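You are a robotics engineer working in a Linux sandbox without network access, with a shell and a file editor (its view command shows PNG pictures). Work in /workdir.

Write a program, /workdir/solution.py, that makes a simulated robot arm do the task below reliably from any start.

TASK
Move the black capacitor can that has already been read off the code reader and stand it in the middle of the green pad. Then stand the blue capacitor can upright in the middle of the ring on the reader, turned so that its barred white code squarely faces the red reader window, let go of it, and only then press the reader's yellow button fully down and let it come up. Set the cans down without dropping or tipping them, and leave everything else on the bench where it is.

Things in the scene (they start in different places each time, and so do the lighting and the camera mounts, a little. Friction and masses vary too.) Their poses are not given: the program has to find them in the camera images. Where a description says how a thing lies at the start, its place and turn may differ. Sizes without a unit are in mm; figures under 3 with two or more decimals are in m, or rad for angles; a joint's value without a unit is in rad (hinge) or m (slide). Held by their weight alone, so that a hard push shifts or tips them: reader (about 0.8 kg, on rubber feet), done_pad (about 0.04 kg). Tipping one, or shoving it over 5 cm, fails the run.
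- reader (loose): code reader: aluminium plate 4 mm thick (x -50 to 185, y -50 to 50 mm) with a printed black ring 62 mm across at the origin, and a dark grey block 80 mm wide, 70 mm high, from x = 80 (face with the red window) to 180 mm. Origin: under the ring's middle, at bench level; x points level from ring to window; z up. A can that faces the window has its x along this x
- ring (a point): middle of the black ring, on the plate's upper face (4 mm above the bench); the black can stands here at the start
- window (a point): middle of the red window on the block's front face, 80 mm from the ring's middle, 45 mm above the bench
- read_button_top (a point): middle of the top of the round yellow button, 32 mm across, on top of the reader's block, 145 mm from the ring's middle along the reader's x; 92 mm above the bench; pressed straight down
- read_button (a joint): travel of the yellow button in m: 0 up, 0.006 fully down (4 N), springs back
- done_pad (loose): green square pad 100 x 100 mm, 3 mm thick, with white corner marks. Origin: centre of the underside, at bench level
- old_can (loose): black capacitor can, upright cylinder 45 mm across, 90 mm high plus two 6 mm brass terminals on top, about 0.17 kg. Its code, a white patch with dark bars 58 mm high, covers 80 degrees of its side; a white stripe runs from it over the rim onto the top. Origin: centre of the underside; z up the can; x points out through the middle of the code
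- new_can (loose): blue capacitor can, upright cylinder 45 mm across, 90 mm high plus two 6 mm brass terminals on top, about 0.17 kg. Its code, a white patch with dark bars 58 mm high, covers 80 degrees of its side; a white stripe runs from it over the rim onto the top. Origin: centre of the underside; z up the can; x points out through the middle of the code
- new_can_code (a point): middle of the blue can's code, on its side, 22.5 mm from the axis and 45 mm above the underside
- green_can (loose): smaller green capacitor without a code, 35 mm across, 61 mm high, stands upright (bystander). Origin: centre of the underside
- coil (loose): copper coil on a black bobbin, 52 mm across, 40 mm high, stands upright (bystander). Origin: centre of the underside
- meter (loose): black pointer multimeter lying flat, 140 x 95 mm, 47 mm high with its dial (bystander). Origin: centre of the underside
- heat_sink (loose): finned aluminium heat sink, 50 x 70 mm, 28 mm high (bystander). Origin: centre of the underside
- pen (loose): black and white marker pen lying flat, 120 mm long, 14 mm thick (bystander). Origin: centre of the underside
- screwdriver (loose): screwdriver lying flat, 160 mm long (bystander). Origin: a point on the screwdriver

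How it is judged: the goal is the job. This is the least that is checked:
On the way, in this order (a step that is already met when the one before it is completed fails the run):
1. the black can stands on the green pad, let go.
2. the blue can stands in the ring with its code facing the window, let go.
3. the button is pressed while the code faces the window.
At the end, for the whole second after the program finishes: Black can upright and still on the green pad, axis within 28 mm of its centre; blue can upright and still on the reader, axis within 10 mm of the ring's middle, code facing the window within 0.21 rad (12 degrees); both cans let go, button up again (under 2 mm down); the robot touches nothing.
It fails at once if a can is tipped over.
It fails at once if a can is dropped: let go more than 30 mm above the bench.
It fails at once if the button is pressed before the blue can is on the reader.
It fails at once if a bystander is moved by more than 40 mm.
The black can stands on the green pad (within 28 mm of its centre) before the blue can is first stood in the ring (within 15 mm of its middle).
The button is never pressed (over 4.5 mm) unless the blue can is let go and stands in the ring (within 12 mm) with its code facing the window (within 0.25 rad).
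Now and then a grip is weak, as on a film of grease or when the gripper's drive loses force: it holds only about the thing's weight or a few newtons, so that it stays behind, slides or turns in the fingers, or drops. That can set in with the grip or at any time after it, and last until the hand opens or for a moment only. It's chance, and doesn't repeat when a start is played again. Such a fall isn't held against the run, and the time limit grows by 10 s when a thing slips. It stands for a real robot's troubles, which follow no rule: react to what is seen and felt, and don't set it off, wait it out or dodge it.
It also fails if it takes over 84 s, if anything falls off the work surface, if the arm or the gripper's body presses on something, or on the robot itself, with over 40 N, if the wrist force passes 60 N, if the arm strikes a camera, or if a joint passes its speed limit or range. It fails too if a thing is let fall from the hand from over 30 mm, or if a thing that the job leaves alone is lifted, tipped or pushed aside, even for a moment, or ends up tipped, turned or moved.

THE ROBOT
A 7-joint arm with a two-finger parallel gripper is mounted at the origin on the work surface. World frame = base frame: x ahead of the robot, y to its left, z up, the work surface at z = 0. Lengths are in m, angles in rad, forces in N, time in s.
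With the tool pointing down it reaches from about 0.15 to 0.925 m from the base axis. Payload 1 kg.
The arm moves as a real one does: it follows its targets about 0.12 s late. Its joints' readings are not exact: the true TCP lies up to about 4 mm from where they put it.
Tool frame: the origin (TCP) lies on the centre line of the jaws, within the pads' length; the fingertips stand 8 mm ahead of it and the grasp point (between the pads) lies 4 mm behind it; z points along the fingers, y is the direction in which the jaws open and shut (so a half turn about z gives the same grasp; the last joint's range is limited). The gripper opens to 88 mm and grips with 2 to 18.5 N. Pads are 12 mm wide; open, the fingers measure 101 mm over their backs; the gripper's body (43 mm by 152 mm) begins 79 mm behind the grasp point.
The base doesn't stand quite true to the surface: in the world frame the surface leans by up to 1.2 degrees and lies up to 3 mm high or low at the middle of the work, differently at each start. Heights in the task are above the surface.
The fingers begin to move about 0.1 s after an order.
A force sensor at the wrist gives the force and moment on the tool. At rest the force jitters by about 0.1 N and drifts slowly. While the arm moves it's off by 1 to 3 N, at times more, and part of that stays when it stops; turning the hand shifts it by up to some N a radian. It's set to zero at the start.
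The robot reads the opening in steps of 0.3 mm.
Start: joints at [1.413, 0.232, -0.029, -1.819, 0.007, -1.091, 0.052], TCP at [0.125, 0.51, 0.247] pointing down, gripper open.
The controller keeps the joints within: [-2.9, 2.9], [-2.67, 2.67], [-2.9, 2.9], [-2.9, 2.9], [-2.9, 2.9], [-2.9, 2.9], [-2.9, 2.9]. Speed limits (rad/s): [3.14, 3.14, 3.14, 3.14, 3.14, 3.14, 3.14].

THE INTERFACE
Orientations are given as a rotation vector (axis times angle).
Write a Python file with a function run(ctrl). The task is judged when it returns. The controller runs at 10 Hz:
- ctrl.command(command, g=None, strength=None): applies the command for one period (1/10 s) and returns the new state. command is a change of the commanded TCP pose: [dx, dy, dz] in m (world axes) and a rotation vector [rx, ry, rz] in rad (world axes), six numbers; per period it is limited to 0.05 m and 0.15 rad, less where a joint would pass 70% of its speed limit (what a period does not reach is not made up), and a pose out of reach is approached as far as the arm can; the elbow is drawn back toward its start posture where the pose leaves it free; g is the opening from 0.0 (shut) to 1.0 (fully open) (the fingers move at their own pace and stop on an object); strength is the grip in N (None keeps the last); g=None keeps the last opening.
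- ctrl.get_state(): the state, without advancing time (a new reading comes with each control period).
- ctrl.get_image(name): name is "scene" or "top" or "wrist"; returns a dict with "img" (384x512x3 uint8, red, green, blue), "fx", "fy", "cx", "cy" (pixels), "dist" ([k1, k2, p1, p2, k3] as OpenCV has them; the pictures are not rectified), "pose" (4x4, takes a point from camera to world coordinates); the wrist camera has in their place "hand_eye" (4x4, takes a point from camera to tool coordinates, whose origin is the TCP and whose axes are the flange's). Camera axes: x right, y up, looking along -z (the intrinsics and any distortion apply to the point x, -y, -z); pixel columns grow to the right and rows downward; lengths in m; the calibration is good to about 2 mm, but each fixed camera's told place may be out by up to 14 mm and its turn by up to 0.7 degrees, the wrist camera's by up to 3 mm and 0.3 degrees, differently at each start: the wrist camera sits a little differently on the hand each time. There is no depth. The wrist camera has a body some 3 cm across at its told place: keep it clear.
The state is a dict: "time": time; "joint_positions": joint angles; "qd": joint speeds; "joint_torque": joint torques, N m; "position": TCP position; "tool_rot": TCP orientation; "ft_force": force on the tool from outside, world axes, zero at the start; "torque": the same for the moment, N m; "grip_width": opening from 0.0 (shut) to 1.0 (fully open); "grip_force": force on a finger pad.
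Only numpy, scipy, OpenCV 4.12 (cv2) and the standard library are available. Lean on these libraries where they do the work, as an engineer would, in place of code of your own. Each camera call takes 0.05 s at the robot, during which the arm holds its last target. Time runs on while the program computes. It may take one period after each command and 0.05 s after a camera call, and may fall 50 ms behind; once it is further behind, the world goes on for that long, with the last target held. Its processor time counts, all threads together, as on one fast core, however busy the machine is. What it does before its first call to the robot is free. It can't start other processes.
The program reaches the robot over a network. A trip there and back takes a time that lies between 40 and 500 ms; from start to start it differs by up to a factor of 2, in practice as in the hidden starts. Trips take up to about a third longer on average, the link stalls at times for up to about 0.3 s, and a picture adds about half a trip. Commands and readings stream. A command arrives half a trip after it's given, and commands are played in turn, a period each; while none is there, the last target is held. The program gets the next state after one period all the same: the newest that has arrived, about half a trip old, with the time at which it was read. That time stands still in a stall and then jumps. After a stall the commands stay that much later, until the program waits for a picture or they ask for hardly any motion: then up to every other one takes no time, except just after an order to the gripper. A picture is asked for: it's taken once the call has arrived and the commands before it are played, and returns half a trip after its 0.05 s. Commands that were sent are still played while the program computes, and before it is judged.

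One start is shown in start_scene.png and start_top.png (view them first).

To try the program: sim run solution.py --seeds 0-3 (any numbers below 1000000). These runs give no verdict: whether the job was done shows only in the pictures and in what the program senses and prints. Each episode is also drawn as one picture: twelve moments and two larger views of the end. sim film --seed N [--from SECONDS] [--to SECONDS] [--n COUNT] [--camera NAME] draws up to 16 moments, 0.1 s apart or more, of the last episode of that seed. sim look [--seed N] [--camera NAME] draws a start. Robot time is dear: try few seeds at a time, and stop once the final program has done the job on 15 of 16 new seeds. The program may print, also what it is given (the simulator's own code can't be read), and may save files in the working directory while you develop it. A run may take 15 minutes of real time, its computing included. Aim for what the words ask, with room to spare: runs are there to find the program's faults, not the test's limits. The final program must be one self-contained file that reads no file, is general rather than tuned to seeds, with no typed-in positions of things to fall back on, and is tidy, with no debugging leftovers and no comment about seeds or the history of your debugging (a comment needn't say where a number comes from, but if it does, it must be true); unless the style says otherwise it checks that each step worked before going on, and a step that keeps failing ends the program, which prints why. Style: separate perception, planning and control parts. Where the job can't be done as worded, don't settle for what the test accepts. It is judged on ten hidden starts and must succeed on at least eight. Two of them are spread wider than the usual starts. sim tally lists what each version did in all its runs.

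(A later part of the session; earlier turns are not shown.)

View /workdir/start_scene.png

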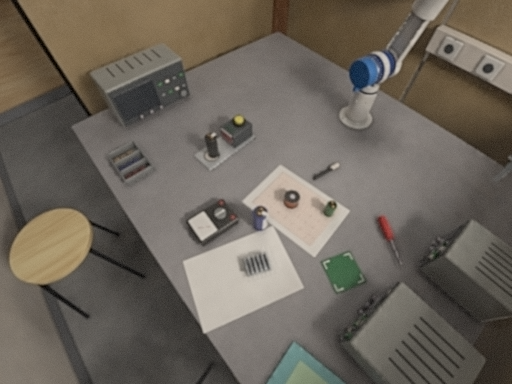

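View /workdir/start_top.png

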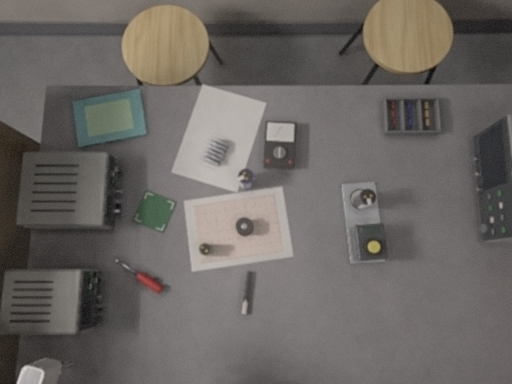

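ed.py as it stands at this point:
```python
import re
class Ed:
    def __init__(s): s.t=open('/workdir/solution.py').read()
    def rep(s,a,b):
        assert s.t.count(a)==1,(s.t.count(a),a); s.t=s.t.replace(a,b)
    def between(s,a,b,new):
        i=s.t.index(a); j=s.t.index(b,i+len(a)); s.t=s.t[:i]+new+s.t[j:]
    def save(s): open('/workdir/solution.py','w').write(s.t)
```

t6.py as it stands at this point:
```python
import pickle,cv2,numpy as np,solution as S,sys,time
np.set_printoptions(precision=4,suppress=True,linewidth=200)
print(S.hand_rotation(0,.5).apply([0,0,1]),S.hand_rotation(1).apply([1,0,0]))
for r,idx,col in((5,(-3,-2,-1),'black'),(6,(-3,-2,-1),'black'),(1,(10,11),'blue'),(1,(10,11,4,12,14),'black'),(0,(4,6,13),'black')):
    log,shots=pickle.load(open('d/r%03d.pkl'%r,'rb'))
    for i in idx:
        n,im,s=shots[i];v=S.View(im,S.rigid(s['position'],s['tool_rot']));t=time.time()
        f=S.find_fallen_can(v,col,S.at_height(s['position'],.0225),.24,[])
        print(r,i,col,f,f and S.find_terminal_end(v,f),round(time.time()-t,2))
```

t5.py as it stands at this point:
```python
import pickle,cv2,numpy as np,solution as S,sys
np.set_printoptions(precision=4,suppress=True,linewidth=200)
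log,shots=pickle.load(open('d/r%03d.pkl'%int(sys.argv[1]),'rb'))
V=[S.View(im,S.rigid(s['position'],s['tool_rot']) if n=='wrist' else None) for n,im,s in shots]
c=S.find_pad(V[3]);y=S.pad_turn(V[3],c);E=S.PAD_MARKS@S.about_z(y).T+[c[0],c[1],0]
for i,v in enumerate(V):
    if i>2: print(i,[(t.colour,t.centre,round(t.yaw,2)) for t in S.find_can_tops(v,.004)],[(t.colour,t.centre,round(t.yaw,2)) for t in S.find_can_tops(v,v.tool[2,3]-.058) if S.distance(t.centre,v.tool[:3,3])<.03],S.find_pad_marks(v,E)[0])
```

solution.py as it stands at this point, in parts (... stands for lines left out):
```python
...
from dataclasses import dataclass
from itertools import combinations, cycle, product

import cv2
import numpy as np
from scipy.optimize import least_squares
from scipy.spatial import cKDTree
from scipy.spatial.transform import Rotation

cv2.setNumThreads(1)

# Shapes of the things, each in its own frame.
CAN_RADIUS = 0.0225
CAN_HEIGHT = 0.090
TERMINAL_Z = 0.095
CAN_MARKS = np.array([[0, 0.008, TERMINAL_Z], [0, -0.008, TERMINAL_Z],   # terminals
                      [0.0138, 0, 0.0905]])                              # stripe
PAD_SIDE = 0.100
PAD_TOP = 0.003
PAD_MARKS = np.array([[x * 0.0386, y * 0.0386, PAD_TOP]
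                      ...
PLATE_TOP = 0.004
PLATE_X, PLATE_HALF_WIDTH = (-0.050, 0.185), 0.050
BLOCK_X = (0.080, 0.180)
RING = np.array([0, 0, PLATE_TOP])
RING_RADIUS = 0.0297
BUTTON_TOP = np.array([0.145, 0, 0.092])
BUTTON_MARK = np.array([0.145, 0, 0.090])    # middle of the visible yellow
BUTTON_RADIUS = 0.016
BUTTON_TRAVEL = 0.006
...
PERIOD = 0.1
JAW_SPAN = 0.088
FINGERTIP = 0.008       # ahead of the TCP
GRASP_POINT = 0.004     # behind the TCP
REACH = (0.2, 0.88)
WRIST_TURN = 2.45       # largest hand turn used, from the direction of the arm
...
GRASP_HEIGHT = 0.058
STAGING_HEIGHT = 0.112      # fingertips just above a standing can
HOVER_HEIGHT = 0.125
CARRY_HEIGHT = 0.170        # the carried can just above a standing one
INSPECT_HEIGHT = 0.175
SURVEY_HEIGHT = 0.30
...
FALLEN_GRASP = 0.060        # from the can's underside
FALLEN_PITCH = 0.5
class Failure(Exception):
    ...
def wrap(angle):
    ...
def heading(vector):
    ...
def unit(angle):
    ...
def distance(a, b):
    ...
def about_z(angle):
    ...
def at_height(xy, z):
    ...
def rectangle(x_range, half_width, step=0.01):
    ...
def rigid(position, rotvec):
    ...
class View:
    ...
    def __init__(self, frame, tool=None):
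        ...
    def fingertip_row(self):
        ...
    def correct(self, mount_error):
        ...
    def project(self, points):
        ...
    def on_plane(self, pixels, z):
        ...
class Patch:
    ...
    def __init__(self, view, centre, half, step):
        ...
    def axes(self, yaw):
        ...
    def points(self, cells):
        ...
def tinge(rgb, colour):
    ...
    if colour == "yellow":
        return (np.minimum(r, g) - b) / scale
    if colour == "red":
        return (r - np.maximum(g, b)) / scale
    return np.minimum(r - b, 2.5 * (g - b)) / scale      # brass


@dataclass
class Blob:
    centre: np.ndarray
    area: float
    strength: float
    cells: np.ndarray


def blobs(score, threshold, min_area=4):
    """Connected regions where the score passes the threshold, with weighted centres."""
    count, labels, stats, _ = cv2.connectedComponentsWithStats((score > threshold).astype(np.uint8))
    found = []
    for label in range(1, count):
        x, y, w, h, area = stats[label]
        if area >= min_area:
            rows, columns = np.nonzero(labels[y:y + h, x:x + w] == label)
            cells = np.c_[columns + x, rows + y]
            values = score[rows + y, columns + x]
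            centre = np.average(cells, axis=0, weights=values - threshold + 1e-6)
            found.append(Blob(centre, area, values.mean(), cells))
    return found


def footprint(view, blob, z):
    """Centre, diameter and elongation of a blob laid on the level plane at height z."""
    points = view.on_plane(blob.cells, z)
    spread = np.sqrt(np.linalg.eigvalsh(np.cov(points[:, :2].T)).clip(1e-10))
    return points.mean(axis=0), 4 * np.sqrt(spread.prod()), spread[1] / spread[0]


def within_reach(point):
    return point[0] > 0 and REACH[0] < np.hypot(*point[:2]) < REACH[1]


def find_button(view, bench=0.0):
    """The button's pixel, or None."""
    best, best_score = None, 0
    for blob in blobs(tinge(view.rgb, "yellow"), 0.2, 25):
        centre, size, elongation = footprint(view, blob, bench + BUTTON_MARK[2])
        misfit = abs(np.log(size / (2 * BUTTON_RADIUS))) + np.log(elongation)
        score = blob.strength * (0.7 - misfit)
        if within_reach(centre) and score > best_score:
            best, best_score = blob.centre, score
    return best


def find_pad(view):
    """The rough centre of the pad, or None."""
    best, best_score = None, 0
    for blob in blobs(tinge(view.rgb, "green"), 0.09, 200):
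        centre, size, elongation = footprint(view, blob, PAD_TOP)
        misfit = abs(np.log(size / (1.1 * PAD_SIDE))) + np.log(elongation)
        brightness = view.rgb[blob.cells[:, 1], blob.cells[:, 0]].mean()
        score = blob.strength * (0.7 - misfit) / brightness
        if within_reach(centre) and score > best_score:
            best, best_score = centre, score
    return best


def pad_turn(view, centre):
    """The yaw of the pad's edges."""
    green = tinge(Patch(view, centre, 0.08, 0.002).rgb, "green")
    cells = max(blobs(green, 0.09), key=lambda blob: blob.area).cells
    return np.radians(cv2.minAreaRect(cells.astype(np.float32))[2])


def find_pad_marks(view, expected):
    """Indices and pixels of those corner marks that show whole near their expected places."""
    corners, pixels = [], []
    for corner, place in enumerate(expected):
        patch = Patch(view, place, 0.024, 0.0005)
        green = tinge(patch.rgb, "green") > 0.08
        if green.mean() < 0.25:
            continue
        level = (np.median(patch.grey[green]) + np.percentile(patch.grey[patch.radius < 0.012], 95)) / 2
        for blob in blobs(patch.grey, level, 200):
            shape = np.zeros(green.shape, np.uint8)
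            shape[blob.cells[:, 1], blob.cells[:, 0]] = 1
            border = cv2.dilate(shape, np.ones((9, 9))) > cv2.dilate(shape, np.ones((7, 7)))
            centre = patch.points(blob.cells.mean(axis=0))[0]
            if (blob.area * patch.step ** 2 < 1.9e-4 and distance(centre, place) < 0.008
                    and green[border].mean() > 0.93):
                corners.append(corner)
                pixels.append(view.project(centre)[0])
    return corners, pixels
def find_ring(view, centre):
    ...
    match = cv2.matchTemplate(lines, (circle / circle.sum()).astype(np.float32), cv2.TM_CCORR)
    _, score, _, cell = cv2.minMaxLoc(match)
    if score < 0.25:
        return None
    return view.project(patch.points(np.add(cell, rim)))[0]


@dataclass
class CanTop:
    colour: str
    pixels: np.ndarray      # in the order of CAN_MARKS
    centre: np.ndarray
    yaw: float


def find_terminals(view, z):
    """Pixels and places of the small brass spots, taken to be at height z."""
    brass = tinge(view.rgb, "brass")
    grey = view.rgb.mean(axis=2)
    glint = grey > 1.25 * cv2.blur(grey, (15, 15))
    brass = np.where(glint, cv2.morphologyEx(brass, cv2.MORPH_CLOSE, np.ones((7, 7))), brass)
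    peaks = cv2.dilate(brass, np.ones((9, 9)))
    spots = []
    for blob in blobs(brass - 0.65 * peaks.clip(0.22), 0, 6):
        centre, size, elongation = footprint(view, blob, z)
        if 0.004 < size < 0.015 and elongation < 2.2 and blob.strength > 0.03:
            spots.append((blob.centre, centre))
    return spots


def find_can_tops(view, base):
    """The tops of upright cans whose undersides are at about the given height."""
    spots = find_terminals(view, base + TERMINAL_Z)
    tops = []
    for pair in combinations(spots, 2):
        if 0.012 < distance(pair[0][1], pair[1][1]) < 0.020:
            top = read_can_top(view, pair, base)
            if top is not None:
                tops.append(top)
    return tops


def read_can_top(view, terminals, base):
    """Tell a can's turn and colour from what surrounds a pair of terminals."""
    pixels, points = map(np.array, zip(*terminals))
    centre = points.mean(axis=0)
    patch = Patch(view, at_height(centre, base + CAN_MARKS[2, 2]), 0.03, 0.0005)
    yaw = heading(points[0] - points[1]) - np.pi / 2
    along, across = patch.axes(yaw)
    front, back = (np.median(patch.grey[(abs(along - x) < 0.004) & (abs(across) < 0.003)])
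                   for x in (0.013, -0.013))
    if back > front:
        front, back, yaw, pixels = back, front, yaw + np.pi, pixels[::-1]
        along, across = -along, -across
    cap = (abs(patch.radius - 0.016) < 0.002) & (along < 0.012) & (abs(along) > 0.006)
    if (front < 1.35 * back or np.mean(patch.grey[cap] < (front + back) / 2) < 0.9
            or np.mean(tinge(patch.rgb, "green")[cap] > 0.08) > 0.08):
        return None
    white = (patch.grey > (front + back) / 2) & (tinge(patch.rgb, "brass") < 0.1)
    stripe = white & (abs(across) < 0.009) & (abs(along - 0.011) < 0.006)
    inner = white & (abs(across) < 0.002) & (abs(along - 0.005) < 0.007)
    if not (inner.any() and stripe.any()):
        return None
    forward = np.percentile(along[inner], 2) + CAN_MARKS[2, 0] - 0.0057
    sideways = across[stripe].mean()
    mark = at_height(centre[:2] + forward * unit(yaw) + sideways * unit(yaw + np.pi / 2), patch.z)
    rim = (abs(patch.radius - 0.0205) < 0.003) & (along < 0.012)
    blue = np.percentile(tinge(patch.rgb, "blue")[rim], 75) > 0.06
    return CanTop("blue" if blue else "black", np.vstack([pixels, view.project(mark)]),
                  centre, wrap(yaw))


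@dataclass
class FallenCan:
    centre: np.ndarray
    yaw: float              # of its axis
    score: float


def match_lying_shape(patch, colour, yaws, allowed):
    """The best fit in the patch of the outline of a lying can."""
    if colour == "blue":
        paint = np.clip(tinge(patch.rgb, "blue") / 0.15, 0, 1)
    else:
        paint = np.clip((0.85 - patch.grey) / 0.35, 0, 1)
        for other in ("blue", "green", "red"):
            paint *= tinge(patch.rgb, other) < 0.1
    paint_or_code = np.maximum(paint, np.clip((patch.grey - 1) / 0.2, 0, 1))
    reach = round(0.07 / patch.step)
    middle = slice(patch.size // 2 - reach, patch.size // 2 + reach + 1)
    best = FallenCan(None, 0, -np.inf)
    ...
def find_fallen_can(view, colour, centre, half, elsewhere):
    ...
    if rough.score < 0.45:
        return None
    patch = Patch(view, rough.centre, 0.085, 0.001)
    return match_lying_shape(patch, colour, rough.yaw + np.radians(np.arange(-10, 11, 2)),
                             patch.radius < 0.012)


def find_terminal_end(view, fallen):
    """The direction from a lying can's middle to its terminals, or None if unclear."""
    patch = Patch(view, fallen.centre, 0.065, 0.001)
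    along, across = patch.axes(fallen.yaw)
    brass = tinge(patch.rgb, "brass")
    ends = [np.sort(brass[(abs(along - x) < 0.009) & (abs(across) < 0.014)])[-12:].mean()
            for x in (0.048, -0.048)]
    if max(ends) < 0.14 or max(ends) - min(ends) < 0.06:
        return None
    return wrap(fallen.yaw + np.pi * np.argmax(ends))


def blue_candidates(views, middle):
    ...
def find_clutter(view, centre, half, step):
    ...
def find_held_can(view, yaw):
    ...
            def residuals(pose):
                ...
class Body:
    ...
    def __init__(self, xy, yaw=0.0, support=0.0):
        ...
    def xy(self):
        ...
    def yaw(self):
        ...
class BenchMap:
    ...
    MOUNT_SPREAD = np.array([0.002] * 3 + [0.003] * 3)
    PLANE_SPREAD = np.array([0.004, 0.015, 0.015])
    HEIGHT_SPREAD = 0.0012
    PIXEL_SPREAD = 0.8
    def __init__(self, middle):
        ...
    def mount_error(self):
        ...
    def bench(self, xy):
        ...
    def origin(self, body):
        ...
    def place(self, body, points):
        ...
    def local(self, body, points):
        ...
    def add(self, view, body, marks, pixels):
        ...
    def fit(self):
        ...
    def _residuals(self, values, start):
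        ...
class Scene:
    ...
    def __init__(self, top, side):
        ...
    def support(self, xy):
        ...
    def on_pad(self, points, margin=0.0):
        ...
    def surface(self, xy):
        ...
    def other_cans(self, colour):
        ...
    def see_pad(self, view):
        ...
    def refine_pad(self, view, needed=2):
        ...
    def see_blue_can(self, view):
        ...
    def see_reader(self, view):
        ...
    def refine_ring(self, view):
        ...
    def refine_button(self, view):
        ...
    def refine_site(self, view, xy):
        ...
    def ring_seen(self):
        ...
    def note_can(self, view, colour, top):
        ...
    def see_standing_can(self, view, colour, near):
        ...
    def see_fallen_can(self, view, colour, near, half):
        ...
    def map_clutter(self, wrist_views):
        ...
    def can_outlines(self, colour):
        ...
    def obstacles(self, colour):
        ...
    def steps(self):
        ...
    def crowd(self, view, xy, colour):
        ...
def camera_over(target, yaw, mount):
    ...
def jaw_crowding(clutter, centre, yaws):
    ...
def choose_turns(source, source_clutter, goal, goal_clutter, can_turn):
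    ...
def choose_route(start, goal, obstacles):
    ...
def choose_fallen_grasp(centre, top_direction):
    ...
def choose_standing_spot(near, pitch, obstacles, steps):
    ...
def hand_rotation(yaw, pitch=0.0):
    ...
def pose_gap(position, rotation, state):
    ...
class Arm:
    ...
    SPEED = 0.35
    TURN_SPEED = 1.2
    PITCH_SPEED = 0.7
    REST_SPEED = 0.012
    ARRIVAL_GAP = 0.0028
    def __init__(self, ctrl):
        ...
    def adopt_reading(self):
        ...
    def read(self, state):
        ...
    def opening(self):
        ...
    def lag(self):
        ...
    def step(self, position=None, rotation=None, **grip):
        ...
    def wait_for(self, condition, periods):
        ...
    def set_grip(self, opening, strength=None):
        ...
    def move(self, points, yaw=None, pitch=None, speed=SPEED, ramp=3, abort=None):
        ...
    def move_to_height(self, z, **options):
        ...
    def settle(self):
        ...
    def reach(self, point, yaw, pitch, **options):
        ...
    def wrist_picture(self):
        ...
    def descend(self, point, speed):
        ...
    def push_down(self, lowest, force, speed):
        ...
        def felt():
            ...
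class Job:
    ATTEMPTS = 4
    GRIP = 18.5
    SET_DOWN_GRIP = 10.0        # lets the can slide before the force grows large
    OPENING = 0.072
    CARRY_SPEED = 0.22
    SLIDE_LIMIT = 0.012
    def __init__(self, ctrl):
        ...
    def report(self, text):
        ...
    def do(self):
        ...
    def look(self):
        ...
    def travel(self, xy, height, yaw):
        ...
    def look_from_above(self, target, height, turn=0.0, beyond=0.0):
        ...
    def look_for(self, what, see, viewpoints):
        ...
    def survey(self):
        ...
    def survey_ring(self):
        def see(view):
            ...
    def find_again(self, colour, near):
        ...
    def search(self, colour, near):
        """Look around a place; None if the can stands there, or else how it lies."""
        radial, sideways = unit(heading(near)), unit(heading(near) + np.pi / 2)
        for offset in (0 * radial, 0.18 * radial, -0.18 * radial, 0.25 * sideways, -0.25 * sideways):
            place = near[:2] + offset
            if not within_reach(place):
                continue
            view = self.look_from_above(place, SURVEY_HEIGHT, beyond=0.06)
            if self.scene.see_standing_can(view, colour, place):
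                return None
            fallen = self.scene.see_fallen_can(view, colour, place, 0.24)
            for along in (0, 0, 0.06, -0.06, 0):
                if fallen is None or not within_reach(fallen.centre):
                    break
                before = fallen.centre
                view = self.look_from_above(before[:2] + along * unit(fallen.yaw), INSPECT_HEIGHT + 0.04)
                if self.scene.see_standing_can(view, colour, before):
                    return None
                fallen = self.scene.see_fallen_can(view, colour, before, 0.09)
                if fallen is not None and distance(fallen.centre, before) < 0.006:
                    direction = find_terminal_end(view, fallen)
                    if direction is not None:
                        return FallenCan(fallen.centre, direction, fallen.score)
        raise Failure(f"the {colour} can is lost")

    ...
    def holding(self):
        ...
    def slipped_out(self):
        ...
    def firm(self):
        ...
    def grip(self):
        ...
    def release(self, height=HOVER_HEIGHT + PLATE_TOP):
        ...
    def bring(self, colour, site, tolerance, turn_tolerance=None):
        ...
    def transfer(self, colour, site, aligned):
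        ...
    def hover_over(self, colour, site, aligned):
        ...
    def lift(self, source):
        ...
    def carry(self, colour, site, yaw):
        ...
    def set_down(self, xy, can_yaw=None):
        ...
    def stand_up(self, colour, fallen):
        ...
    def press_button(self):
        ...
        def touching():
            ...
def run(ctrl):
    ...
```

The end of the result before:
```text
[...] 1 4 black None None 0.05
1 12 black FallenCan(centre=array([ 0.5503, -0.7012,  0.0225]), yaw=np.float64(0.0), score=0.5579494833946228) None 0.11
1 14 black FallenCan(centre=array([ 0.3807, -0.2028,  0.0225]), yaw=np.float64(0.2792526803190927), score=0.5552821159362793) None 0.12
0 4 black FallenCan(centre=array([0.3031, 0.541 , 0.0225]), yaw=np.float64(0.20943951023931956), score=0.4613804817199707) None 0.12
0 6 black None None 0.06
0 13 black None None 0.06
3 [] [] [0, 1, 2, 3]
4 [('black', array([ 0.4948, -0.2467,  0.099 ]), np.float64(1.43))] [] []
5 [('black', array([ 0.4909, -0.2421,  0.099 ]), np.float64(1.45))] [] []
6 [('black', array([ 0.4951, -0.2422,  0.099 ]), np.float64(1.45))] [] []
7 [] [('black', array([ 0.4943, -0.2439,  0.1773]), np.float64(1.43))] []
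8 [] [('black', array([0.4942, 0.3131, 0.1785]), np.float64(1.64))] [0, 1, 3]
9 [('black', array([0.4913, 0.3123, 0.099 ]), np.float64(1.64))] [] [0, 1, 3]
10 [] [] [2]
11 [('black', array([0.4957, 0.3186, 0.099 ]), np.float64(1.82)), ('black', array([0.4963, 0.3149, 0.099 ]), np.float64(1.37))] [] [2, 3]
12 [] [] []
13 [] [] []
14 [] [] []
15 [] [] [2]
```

```bash
cd /workdir; python3 - <<'E'
from ed import Ed
e=Ed()
e.between("@dataclass\nclass FallenCan","def find_terminal_end",'''@dataclass
class FallenCan:
    centre: np.ndarray
    yaw: float              # of its axis


def paint_maps(patch, colour):
    """How much each cell looks like a can's paint, and like its paint or its white code."""
    if colour == "blue":
        paint = np.clip(tinge(patch.rgb, "blue") / 0.15, 0, 1)
    else:
        paint = np.clip((0.85 - patch.grey) / 0.35, 0, 1)
        for other in ("blue", "green", "red"):
            paint *= tinge(patch.rgb, other) < 0.1
    return paint, np.maximum(paint, np.clip((patch.grey - 0.9) / 0.2, 0, 1))


def match_lying_shape(patch, colour, yaws):
    """For each cell, how well the shape of a lying can fits there, and at which yaw."""
    paint, paint_or_code = paint_maps(patch, colour)
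    reach = round(0.07 / patch.step)
    middle = slice(patch.size // 2 - reach, patch.size // 2 + reach + 1)
    scores = []
    for yaw in yaws:
        along, across = (abs(axis[middle, middle]) for axis in patch.axes(yaw))
        beyond = np.maximum(along - CAN_HEIGHT / 2, across - CAN_RADIUS)
        body = np.clip(0.5 - beyond / patch.step, 0, 1)
        ends = body * (along > 0.03)
        around = (1 - body) * (beyond < 0.012)
        scores.append(cv2.filter2D(paint, -1, 0.6 * ends / ends.sum() - around / around.sum())
                      + cv2.filter2D(paint_or_code, -1, 0.4 * body / body.sum()))
    return np.max(scores, axis=0), yaws[np.argmax(scores, axis=0)]


def has_can_outline(view, colour, fallen):
    """Whether a dark shape has a can's square corners and edges, unlike the other dark things."""
    if colour != "black":
        return True
    patch = Patch(view, fallen.centre, 0.065, 0.001)
    along, across = patch.axes(fallen.yaw)
    shade = np.log(patch.grey + 0.05)
    ends = (abs(along) > 0.032) & (abs(along) < 0.041) & (abs(across) < 0.019)
    paint = np.median(shade[ends])
    evenness = np.mean(abs(shade[ends] - paint) < 0.3)
    outside = [(abs(across - side * 0.029) < 0.003) & (abs(along - end * 0.022) < 0.02)
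               for side in (-1, 1) for end in (-1, 1)]
    outside += [(abs(along - end * 0.055) < 0.003) & (abs(across) < 0.02) for end in (-1, 1)]
    edges = np.array([np.percentile(shade[band], 30) - paint for band in outside])
    copper = np.mean(tinge(patch.rgb, "red")[(abs(along) < 0.04) & (abs(across) < 0.02)] > 0.1)
    DEBUG and print('   ', fallen, round(evenness,2), edges.round(2), round(copper,3))
    return evenness > 0.75 and np.sum(edges > 0.25) >= 4 and copper < 0.02


def find_fallen_can(view, colour, centre, half, elsewhere):
    """A can lying within half of the centre and away from the places elsewhere, or None."""
    patch = Patch(view, centre, half + 0.07, 0.003)
    scores, yaws = match_lying_shape(patch, colour, np.radians(np.arange(0, 180, 12)))
    scores *= patch.clear & (np.maximum(abs(patch.dx), abs(patch.dy)) < half)

    def rule_out(place):
        scores[np.hypot(patch.dx + centre[0] - place[0], patch.dy + centre[1] - place[1]) < 0.04] = 0

    for place in elsewhere:
        rule_out(place)
    for _ in range(4):
        _, peak, _, cell = cv2.minMaxLoc(scores)
        if peak < 0.4:
            break
        close = Patch(view, patch.points(cell)[0], 0.085, 0.001)
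        fine, fine_yaws = match_lying_shape(close, colour, yaws[cell[::-1]] + np.radians(np.arange(-8, 9, 2)))
        cell = cv2.minMaxLoc(fine * (close.radius < 0.01))[3]
        fallen = FallenCan(close.points(cell)[0], fine_yaws[cell[::-1]])
        if has_can_outline(view, colour, fallen):
            return fallen
        rule_out(fallen.centre)
    return None


''')
e.rep("FallenCan(fallen.centre, direction, fallen.score)","FallenCan(fallen.centre, direction)")
e.rep("cv2.setNumThreads(1)\n","cv2.setNumThreads(1)\nDEBUG = False\n")
e.save()
E
sed -i 's/^print(S.hand.*/S.DEBUG=True/' t6.py; python3 t6.py
python3 - <<'E'
import pickle,cv2,numpy as np,solution as S,mont
log,shots=pickle.load(open('d/r001.pkl','rb'))
n,im,s=shots[11];v=S.View(im,S.rigid(s['position'],s['tool_rot']))
a=im['img'][100:180,0:100,::-1]; b=(np.clip(S.tinge(v.rgb,'brass')*2,0,1)*255).astype('u1')[100:180,0:100,None].repeat(3,2)
print([x[0] for x in S.find_terminals(v,.1)])
mont.mont([cv2.resize(x,None,fx=8,fy=8,interpolation=0) for x in(a,b)],2,'m1.png')
E
```

View /workdir/m1.png

```text
    FallenCan(centre=array([ 0.5264, -0.0984,  0.0225]), yaw=np.float64(1.5707963267948968)) 0.96 [0.41 0.46 0.59 0.59 0.2  0.62] 0.0
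5 -3 black FallenCan(centre=array([ 0.5264, -0.0984,  0.0225]), yaw=np.float64(1.5707963267948968)) 1.5707963267948966 0.13
    FallenCan(centre=array([ 0.5261, -0.0982,  0.0225]), yaw=np.float64(1.5707963267948968)) 1.0 [0.53 0.47 0.56 0.61 0.12 0.68] 0.0
5 -2 black FallenCan(centre=array([ 0.5261, -0.0982,  0.0225]), yaw=np.float64(1.5707963267948968)) 1.5707963267948966 0.11
    FallenCan(centre=array([ 0.5267, -0.0991,  0.0225]), yaw=np.float64(1.5707963267948966)) 1.0 [0.51 0.48 0.56 0.58 0.19 0.62] 0.0
5 -1 black FallenCan(centre=array([ 0.5267, -0.0991,  0.0225]), yaw=np.float64(1.5707963267948966)) 1.5707963267948966 0.11
    FallenCan(centre=array([0.4567, 0.1414, 0.0225]), yaw=np.float64(1.186823891356144)) 0.24 [ 0.46  0.1  -0.42  0.52  0.17  0.27] 0.0
    FallenCan(centre=array([0.6577, 0.0074, 0.0225]), yaw=np.float64(1.8151424220741026)) 0.95 [ 0.58  0.58  0.28 -0.16  0.51 -0.02] 0.025
    FallenCan(centre=array([0.5477, 0.1554, 0.0225]), yaw=np.float64(0.0)) 0.53 [ 0.73  0.1   0.26  0.67  0.27 -0.24] 0.0
    FallenCan(centre=array([0.6017, 0.0114, 0.0225]), yaw=np.float64(1.4311699866353502)) 0.95 [ 0.43 -0.13  0.11  0.56  0.13  0.98] 0.0
6 -3 black None None 0.3
    FallenCan(centre=array([0.6096, 0.0124, 0.0225]), yaw=np.float64(1.4660765716752369)) 0.66 [ 0.64  0.64  0.64  1.1  -0.02  0.69] 0.0
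    FallenCan(centre=array([0.4546, 0.1404, 0.0225]), yaw=np.float64(1.1519173063162573)) 0.2 [ 0.64  0.33 -0.3   0.69  0.28  0.37] 0.0
    FallenCan(centre=array([0.5896, 0.0414, 0.0225]), yaw=np.float64(3.001966313430247)) 0.0 [ 0.14  0.48 -0.62  0.58  0.09  0.34] 0.0
    FallenCan(centre=array([0.4136, 0.1574, 0.0225]), yaw=np.float64(1.2566370614359172)) 0.0 [ 0.1   0.44  0.    0.12 -0.03  0.5 ] 0.0
6 -2 black None None 0.3
    FallenCan(centre=array([0.4541, 0.1428, 0.0225]), yaw=np.float64(1.1519173063162573)) 0.22 [ 0.55  0.29 -0.3   0.61  0.25  0.3 ] 0.0
    FallenCan(centre=array([0.4121, 0.1598, 0.0225]), yaw=np.float64(1.2915436464758039)) 0.0 [ 0.19  0.41 -0.04  0.09 -0.01  0.48] 0.0
    FallenCan(centre=array([0.3901, 0.0908, 0.0225]), yaw=np.float64(1.117010721276371)) 0.51 [ 0.23 -0.16  0.26 -0.22  0.22  0.52] 0.0
    FallenCan(centre=array([0.4221, 0.0748, 0.0225]), yaw=np.float64(1.117010721276371)) 0.45 [ 0.64  0.58  0.27 -0.23  0.24  0.52] 0.0
6 -1 black None None 0.3
1 10 blue FallenCan(centre=array([0.6015, 0.1177, 0.0225]), yaw=np.float64(1.1519173063162573)) None 0.13
1 11 blue FallenCan(centre=array([0.6003, 0.1175, 0.0225]), yaw=np.float64(1.1519173063162573)) None 0.13
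    FallenCan(centre=array([0.4325, 0.0737, 0.0225]), yaw=np.float64(2.792526803190927)) 0.53 [ 0.86  0.55  0.98  0.55  0.31 -0.21] 0.046
    FallenCan(centre=array([0.4205, 0.1727, 0.0225]), yaw=np.float64(0.2792526803190927)) 0.05 [-0.1   0.35 -0.74  0.27 -0.2   0.34] 0.034
    FallenCan(centre=array([0.5955, 0.1167, 0.0225]), yaw=np.float64(2.6878070480712672)) 0.0 [-0.22  0.17 -0.44 -0.15 -0.05  0.47] 0.0
    FallenCan(centre=array([0.4105, 0.2547, 0.0225]), yaw=np.float64(0.6981317007977318)) 0.3 [ 0.01  0.58  0.12  0.2  -0.42  0.08] 0.015
1 10 black None None 0.27
    FallenCan(centre=array([0.3703, 0.1425, 0.0225]), yaw=np.float64(1.117010721276371)) 1.0 [0.05 0.65 0.57 0.59 0.6  0.07] 0.0
1 11 black FallenCan(centre=array([0.3703, 0.1425, 0.0225]), yaw=np.float64(1.117010721276371)) 1.1170107212763707 0.11
    FallenCan(centre=array([ 0.5013, -0.2122,  0.0225]), yaw=np.float64(1.6406094968746698)) 0.5 [ 0.47  0.16  0.39  0.22 -0.08  0.21] 0.077
    FallenCan(centre=array([ 0.3333, -0.1152,  0.0225]), yaw=np.float64(0.767944870877505)) 0.51 [ 0.2   0.21 -0.32  0.22  0.17  0.26] 0.0
    FallenCan(centre=array([ 0.5313, -0.2682,  0.0225]), yaw=np.float64(2.2689280275926285)) 0.36 [ 0.12  0.43  0.15 -0.14  0.13 -0.37] 0.032
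    FallenCan(centre=array([ 0.4623, -0.2532,  0.0225]), yaw=np.float64(0.38397243543875254)) 0.83 [ 0.72  0.24  0.05  0.82  0.03 -0.23] 0.032
1 4 black None None 0.27
    FallenCan(centre=array([ 0.4783, -0.6992,  0.0225]), yaw=np.float64(0.0)) 1.0 [0.54 0.59 0.63 0.79 0.77 0.75] 0.0
1 12 black FallenCan(centre=array([ 0.4783, -0.6992,  0.0225]), yaw=np.float64(0.0)) None 0.13
    FallenCan(centre=array([0.3637, 0.1392, 0.0225]), yaw=np.float64(1.1519173063162575)) 0.97 [ 0.12  0.65  0.62  0.68  0.68 -0.14] 0.0
1 14 black FallenCan(centre=array([0.3637, 0.1392, 0.0225]), yaw=np.float64(1.1519173063162575)) 1.1519173063162578 0.11
    FallenCan(centre=array([0.3021, 0.541 , 0.0225]), yaw=np.float64(0.20943951023931956)) 0.58 [0.52 0.3  0.65 0.01 0.24 0.05] 0.0
    FallenCan(centre=array([0.5151, 0.088 , 0.0225]), yaw=np.float64(0.4537856055185257)) 0.63 [ 0.29 -0.13 -0.4   0.28  0.3  -0.05] 0.027
    FallenCan(centre=array([0.4291, 0.184 , 0.0225]), yaw=np.float64(1.5707963267948966)) 0.64 [-0.04 -0.02 -0.    0.05 -1.1   0.  ] 0.0
    FallenCan(centre=array([0.4621, 0.154 , 0.0225]), yaw=np.float64(0.0698131700797732)) 0.61 [-0.53 -0.63  0.08  0.08  0.13  0.11] 0.0
0 4 black None None 0.29
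    FallenCan(centre=array([0.3571, 0.105 , 0.0225]), yaw=np.float64(1.117010721276371)) 0.51 [ 0.1   0.    0.05 -0.62  0.07 -0.01] 0.0
    FallenCan(centre=array([0.5891, 0.136 , 0.0225]), yaw=np.float64(2.5830872929516073)) 0.51 [ 0.14  0.15 -0.55  0.14 -0.76  0.14] 0.0
    FallenCan(centre=array([0.4521, 0.122 , 0.0225]), yaw=np.float64(0.593411945678072)) 0.63 [-0.09 -0.57  0.26  0.24 -0.19  0.14] 0.027
    FallenCan(centre=array([0.4851, 0.061 , 0.0225]), yaw=np.float64(1.2566370614359172)) 0.65 [ 0.1   0.05  0.1  -0.38  0.12 -0.73] 0.0
0 6 black None None 0.28
    FallenCan(centre=array([0.3535, 0.0774, 0.0225]), yaw=np.float64(2.897246558310587)) 0.5 [ 0.11  0.12  0.1  -0.76  0.54  0.11] 0.0
    FallenCan(centre=array([0.3445, 0.1164, 0.0225]), yaw=np.float64(1.1519173063162573)) 0.61 [ 0.47  0.45  0.46 -0.01 -0.38  0.39] 0.0
    FallenCan(centre=array([0.3755, 0.1834, 0.0225]), yaw=np.float64(1.1519173063162573)) 0.52 [ 0.34  0.62 -0.25  0.2   0.15  0.62] 0.0
    FallenCan(centre=array([0.3645, 0.2974, 0.0225]), yaw=np.float64(2.792526803190927)) 0.35 [-0.06 -0.28  0.01 -0.08  0.1  -0.4 ] 0.074
0 13 black None None 0.3
[array([ 20.81980256, 133.98123117]), array([ 27.23348909, 133.80903858]), array([ 26.28211005, 147.4949507 ]), array([227.56466543, 162.43355596]), array([238.01162323, 169.32336317])]
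```

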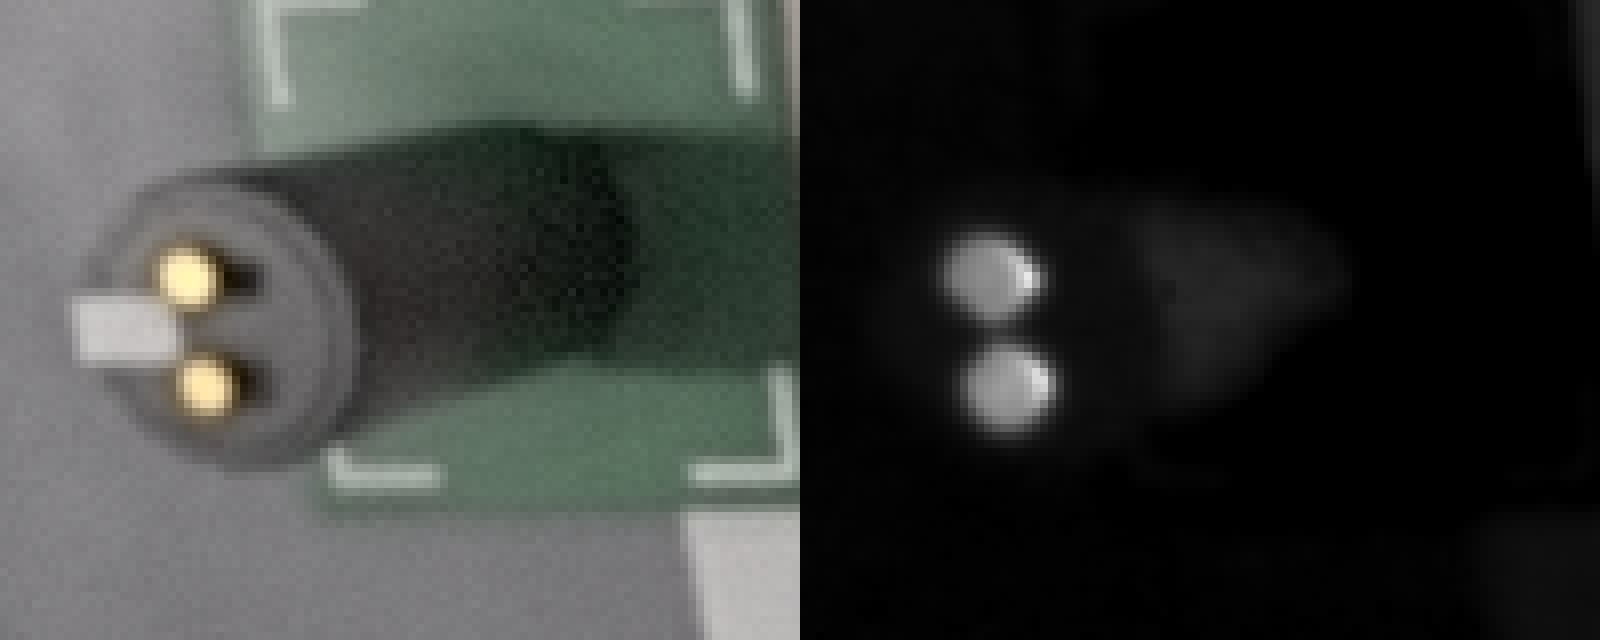

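```bash
cd /workdir; python3 - <<'E'
from ed import Ed
e=Ed()
e.between('''    grey = view.rgb.mean(axis=2)
    glint''',"        centre, size, elongation = footprint(view, blob, z)",'''    shine = brass * np.sqrt(view.rgb.mean(axis=2)) * (brass > 0.15)      # favours the lit tops
    spots = []
    for blob in blobs(shine - 0.55 * cv2.dilate(shine, np.ones((11, 11))).clip(0.15), 0, 6):
''')
e.save()
import pickle,cv2,numpy as np,solution as S,mont
ims=[]
for r,i,c in((1,11,(.37,.1425)),(1,14,(.3637,.139)),(6,-3,(.6017,.0114)),(6,-1,(.62,.01)),(1,10,(.6015,.1177)),(5,-2,(.526,-.098))):
    log,shots=pickle.load(open('d/r%03d.pkl'%r,'rb'))
    n,im,s=shots[i];v=S.View(im,S.rigid(s['position'],s['tool_rot']))
    p=S.Patch(v,S.at_height(c,.0225),.1,.0005); ims.append((p.rgb[...,::-1]*120).clip(0,255).astype('u1'))
mont.mont(ims,3,'m1.png')
E
python3 t5.py 1 | sed -n 1,9p;python3 t5.py 0
```

View /workdir/m1.png

```text
3 [] [] [0, 1, 2, 3]
4 [('black', array([ 0.4949, -0.2463,  0.099 ]), np.float64(1.45))] [] []
5 [('black', array([ 0.4909, -0.2417,  0.099 ]), np.float64(1.44))] [] []
6 [('black', array([ 0.4947, -0.2422,  0.099 ]), np.float64(1.43))] [] []
7 [] [('black', array([ 0.4938, -0.244 ,  0.1773]), np.float64(1.42))] []
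8 [] [('black', array([0.4937, 0.3128, 0.1785]), np.float64(1.64))] [0, 1, 3]
9 [('black', array([0.4909, 0.3124, 0.099 ]), np.float64(1.64))] [] [0, 1, 3]
10 [] [] [2]
11 [('black', array([0.4958, 0.3171, 0.099 ]), np.float64(1.65))] [] [2, 3]
3 [] [] [0, 1, 2, 3]
4 [] [] [0, 1, 2, 3]
5 [('black', array([ 0.5986, -0.0605,  0.099 ]), np.float64(-1.21))] [] []
6 [('black', array([ 0.5975, -0.0609,  0.099 ]), np.float64(-1.2))] [] []
7 [('black', array([ 0.5949, -0.0619,  0.099 ]), np.float64(-1.21))] [] []
8 [('black', array([ 0.5942, -0.0608,  0.099 ]), np.float64(-1.21))] [] []
9 [('black', array([ 0.5943, -0.0608,  0.099 ]), np.float64(-1.21))] [] []
10 [] [('black', array([ 0.5959, -0.0599,  0.183 ]), np.float64(-1.21))] []
11 [] [('black', array([0.4916, 0.3634, 0.1789]), np.float64(-1.08))] [0, 3]
12 [('black', array([0.491 , 0.3634, 0.099 ]), np.float64(-1.08))] [] [0, 1, 3]
13 [('blue', array([0.342 , 0.3104, 0.099 ]), np.float64(-0.31))] [] []
14 [('blue', array([0.3417, 0.3083, 0.099 ]), np.float64(-0.32))] [] [1, 2]
15 [('blue', array([0.3415, 0.3084, 0.099 ]), np.float64(-0.32))] [] [1, 2]
16 [] [('blue', array([0.3424, 0.3084, 0.1842]), np.float64(-0.32))] [0, 1, 2]
17 [] [('blue', array([ 0.6026, -0.044 ,  0.1824]), np.float64(-2.77))] []
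18 [] [('blue', array([ 0.6022, -0.0442,  0.1823]), np.float64(-2.77))] []
19 [('blue', array([ 0.6053, -0.0426,  0.099 ]), np.float64(-2.78))] [] []
20 [('blue', array([ 0.6076, -0.0441,  0.099 ]), np.float64(-2.76))] [] []
```

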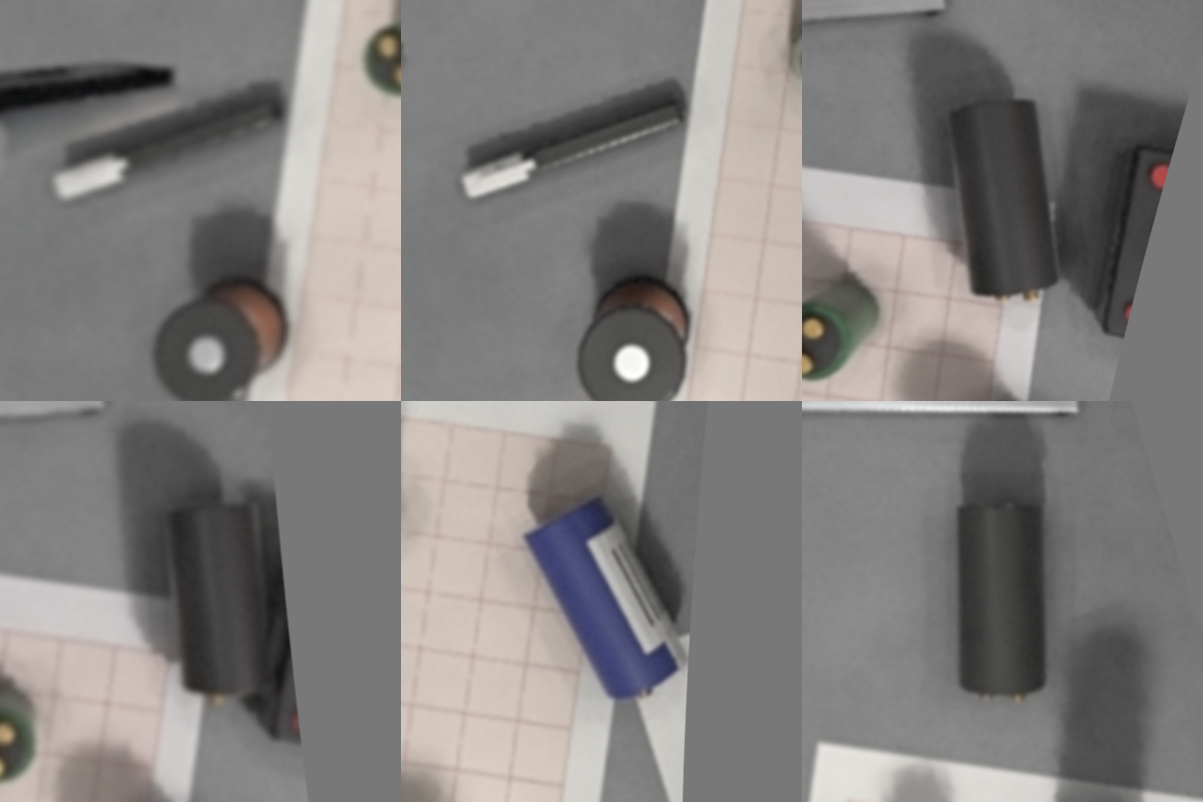

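```bash
cd /workdir; python3 - <<'E'
from ed import Ed
e=Ed()
e.between("def paint_maps","def find_fallen_can",'''def paint_map(patch, colour):
    """How much each cell looks like a can's paint, from 0 to 1."""
    if colour == "blue":
        return np.clip(tinge(patch.rgb, "blue") / 0.15, 0, 1)
    paint = np.clip((0.85 - patch.grey) / 0.35, 0, 1)
    for other in ("blue", "green", "red"):
        paint *= tinge(patch.rgb, other) < 0.1
    return paint


def edge_maps(patch, yaw):
    """How crisp an edge, from 0 to 1, runs through each cell along and across a direction."""
    down, right = np.gradient(np.log(patch.grey + 0.05))
    c, s = unit(yaw).astype(np.float32)
    return [np.clip(abs(slope) / 0.09, 0, 1) for slope in (down * c - right * s, right * c + down * s)]


def match_lying_shape(patch, colour, yaws):
    """For each cell, how well the shape of a lying can fits there, and at which yaw."""
    paint = paint_map(patch, colour)
    reach = round(0.07 / patch.step)
    middle = slice(patch.size // 2 - reach, patch.size // 2 + reach + 1)
    scores = []
    for yaw in yaws:
        along, across = (abs(axis[middle, middle]) for axis in patch.axes(yaw))
        past_end, past_side = along - CAN_HEIGHT / 2, across - CAN_RADIUS
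        beyond = np.maximum(past_end, past_side)
        body = np.clip(0.5 - beyond / patch.step, 0, 1) * np.where(along > 0.03, 1, 0.4)
        around = (beyond > 0) * (beyond < 0.012)
        sides = np.exp(-(past_side / (patch.step + 0.0005)) ** 2) * (past_end < 0)
        ends = np.exp(-(past_end / (patch.step + 0.001)) ** 2) * (past_side < 0)
        side_edges, end_edges = edge_maps(patch, yaw)
        scores.append(cv2.filter2D(paint, -1, 0.6 * body / body.sum() - 0.4 * around / around.sum())
                      + cv2.filter2D(side_edges, -1, 0.4 * sides / sides.sum())
                      + cv2.filter2D(end_edges, -1, 0.2 * ends / ends.sum()))
    return np.max(scores, axis=0), yaws[np.argmax(scores, axis=0)]


def is_lying_can(view, colour, fallen):
    """Whether a shape is painted from end to end and has both of a can's long, crisp sides."""
    patch = Patch(view, fallen.centre, 0.06, 0.001)
    along, across = patch.axes(fallen.yaw)
    paint, edges = paint_map(patch, colour), edge_maps(patch, fallen.yaw)[0]
    stations = np.linspace(-0.036, 0.036, 9)
    slices = [abs(along - x) < 0.004 for x in stations]
    cover = np.array([paint[part & (abs(across) < 0.021)].mean() for part in slices])
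    sides = [np.mean([np.percentile(edges[part & (abs(across - y) < 0.003)], 75) for part in slices])
             for y in (-CAN_RADIUS, CAN_RADIUS)]
    copper = np.mean(tinge(patch.rgb, "red")[(abs(along) < 0.04) & (abs(across) < 0.02)] > 0.1)
    DEBUG and print('   ', fallen, cover.round(2), np.round(sides,2), round(copper,3))
    return cover.min() > 0.2 and min(cover[0], cover[-1]) > 0.5 and min(sides) > 0.5 and copper < 0.02


''')
e.rep("has_can_outline(view","is_lying_can(view")
e.rep("peak < 0.4","peak < 0.6")
e.rep("        if peak < 0.6:","        DEBUG and print(round(peak,2),end='')\n        if peak < 0.6:")
e.save()
E
python3 t6.py
```

```text
0.89    FallenCan(centre=array([ 0.5254, -0.0984,  0.0225]), yaw=np.float64(1.5707963267948968)) [0.89 0.89 0.89 0.88 0.87 0.87 0.86 0.84 0.83] [0.89 1.  ] 0.0
5 -3 black FallenCan(centre=array([ 0.5254, -0.0984,  0.0225]), yaw=np.float64(1.5707963267948968)) 1.5707963267948966 0.2
0.89    FallenCan(centre=array([ 0.5251, -0.0992,  0.0225]), yaw=np.float64(1.5707963267948966)) [0.91 0.91 0.91 0.91 0.9  0.89 0.89 0.88 0.88] [1. 1.] 0.0
5 -2 black FallenCan(centre=array([ 0.5251, -0.0992,  0.0225]), yaw=np.float64(1.5707963267948966)) 1.5707963267948966 0.18
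0.92    FallenCan(centre=array([ 0.5267, -0.0981,  0.0225]), yaw=np.float64(1.5707963267948966)) [0.92 0.91 0.9  0.91 0.92 0.9  0.9  0.9  0.89] [1. 1.] 0.0
5 -1 black FallenCan(centre=array([ 0.5267, -0.0981,  0.0225]), yaw=np.float64(1.5707963267948966)) 1.5707963267948966 0.16
0.85    FallenCan(centre=array([0.6027, 0.0114, 0.0225]), yaw=np.float64(1.4311699866353502)) [0.95 0.94 0.92 0.92 0.91 0.89 0.88 0.87 0.87] [1.   0.99] 0.0
6 -3 black FallenCan(centre=array([0.6027, 0.0114, 0.0225]), yaw=np.float64(1.4311699866353502)) 1.43116998663535 0.17
0.79    FallenCan(centre=array([ 0.6046, -0.0316,  0.0225]), yaw=np.float64(1.4660765716752369)) [0.53 0.63 0.7  0.83 0.88 0.91 0.9  0.88 0.72] [0.92 0.65] 0.0
6 -2 black FallenCan(centre=array([ 0.6046, -0.0316,  0.0225]), yaw=np.float64(1.4660765716752369)) None 0.16
0.79    FallenCan(centre=array([0.6311, 0.0078, 0.0225]), yaw=np.float64(1.4660765716752369)) [0.93 0.92 0.92 0.91 0.91 0.91 0.9  0.89 0.89] [0.89 0.98] 0.0
6 -1 black FallenCan(centre=array([0.6311, 0.0078, 0.0225]), yaw=np.float64(1.4660765716752369)) 1.466076571675237 0.17
0.88    FallenCan(centre=array([0.6035, 0.1147, 0.0225]), yaw=np.float64(1.0821041362364843)) [1.   0.74 0.61 0.61 0.61 0.61 0.61 0.61 0.79] [0.96 1.  ] 0.0
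1 10 blue FallenCan(centre=array([0.6035, 0.1147, 0.0225]), yaw=np.float64(1.0821041362364843)) None 0.19
0.92    FallenCan(centre=array([0.6033, 0.1155, 0.0225]), yaw=np.float64(1.0821041362364843)) [1.   0.72 0.62 0.61 0.61 0.61 0.61 0.62 0.86] [0.9 1. ] 0.0
1 11 blue FallenCan(centre=array([0.6033, 0.1155, 0.0225]), yaw=np.float64(1.0821041362364843)) None 0.19
0.531 10 black None None 0.1
0.73    FallenCan(centre=array([0.3803, 0.2005, 0.0225]), yaw=np.float64(1.8151424220741026)) [0.57 0.74 0.53 0.28 0.58 0.65 0.39 0.46 0.62] [0.81 0.57] 0.122
0.65    FallenCan(centre=array([0.3883, 0.1375, 0.0225]), yaw=np.float64(1.6057029118347832)) [0.79 0.37 0.04 0.   0.   0.08 0.45 0.57 0.71] [0.92 0.34] 0.0
0.62    FallenCan(centre=array([0.3673, 0.1025, 0.0225]), yaw=np.float64(0.10471975511965978)) [0.53 0.56 0.56 0.45 0.44 0.45 0.45 0.42 0.36] [0.59 0.37] 0.0
0.561 11 black None None 0.36
0.63    FallenCan(centre=array([ 0.3913, -0.2672,  0.0225]), yaw=np.float64(0.0698131700797732)) [0.62 0.62 0.72 0.8  0.55 0.28 0.38 0.41 0.4 ] [0.99 0.13] 0.0
0.63    FallenCan(centre=array([ 0.4993, -0.2592,  0.0225]), yaw=np.float64(1.4311699866353502)) [0.   0.   0.17 0.11 0.43 0.85 0.81 0.42 0.56] [0.63 0.79] 0.077
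0.61 4 black None None 0.28
0.541 12 black None None 0.09
0.7    FallenCan(centre=array([ 0.3817, -0.2018,  0.0225]), yaw=np.float64(0.3141592653589793)) [0.93 0.89 0.83 0.77 0.73 0.67 0.61 0.57 0.51] [1.   0.63] 0.0
1 14 black FallenCan(centre=array([ 0.3817, -0.2018,  0.0225]), yaw=np.float64(0.3141592653589793)) None 0.18
0.78    FallenCan(centre=array([0.3171, 0.547 , 0.0225]), yaw=np.float64(0.4886921905584123)) [0.79 0.81 0.78 0.88 0.61 0.67 0.7  0.65 0.55] [0.49 1.  ] 0.0
0.60 4 black None None 0.2
0.530 6 black None None 0.1
0.510 13 black None None 0.1
```

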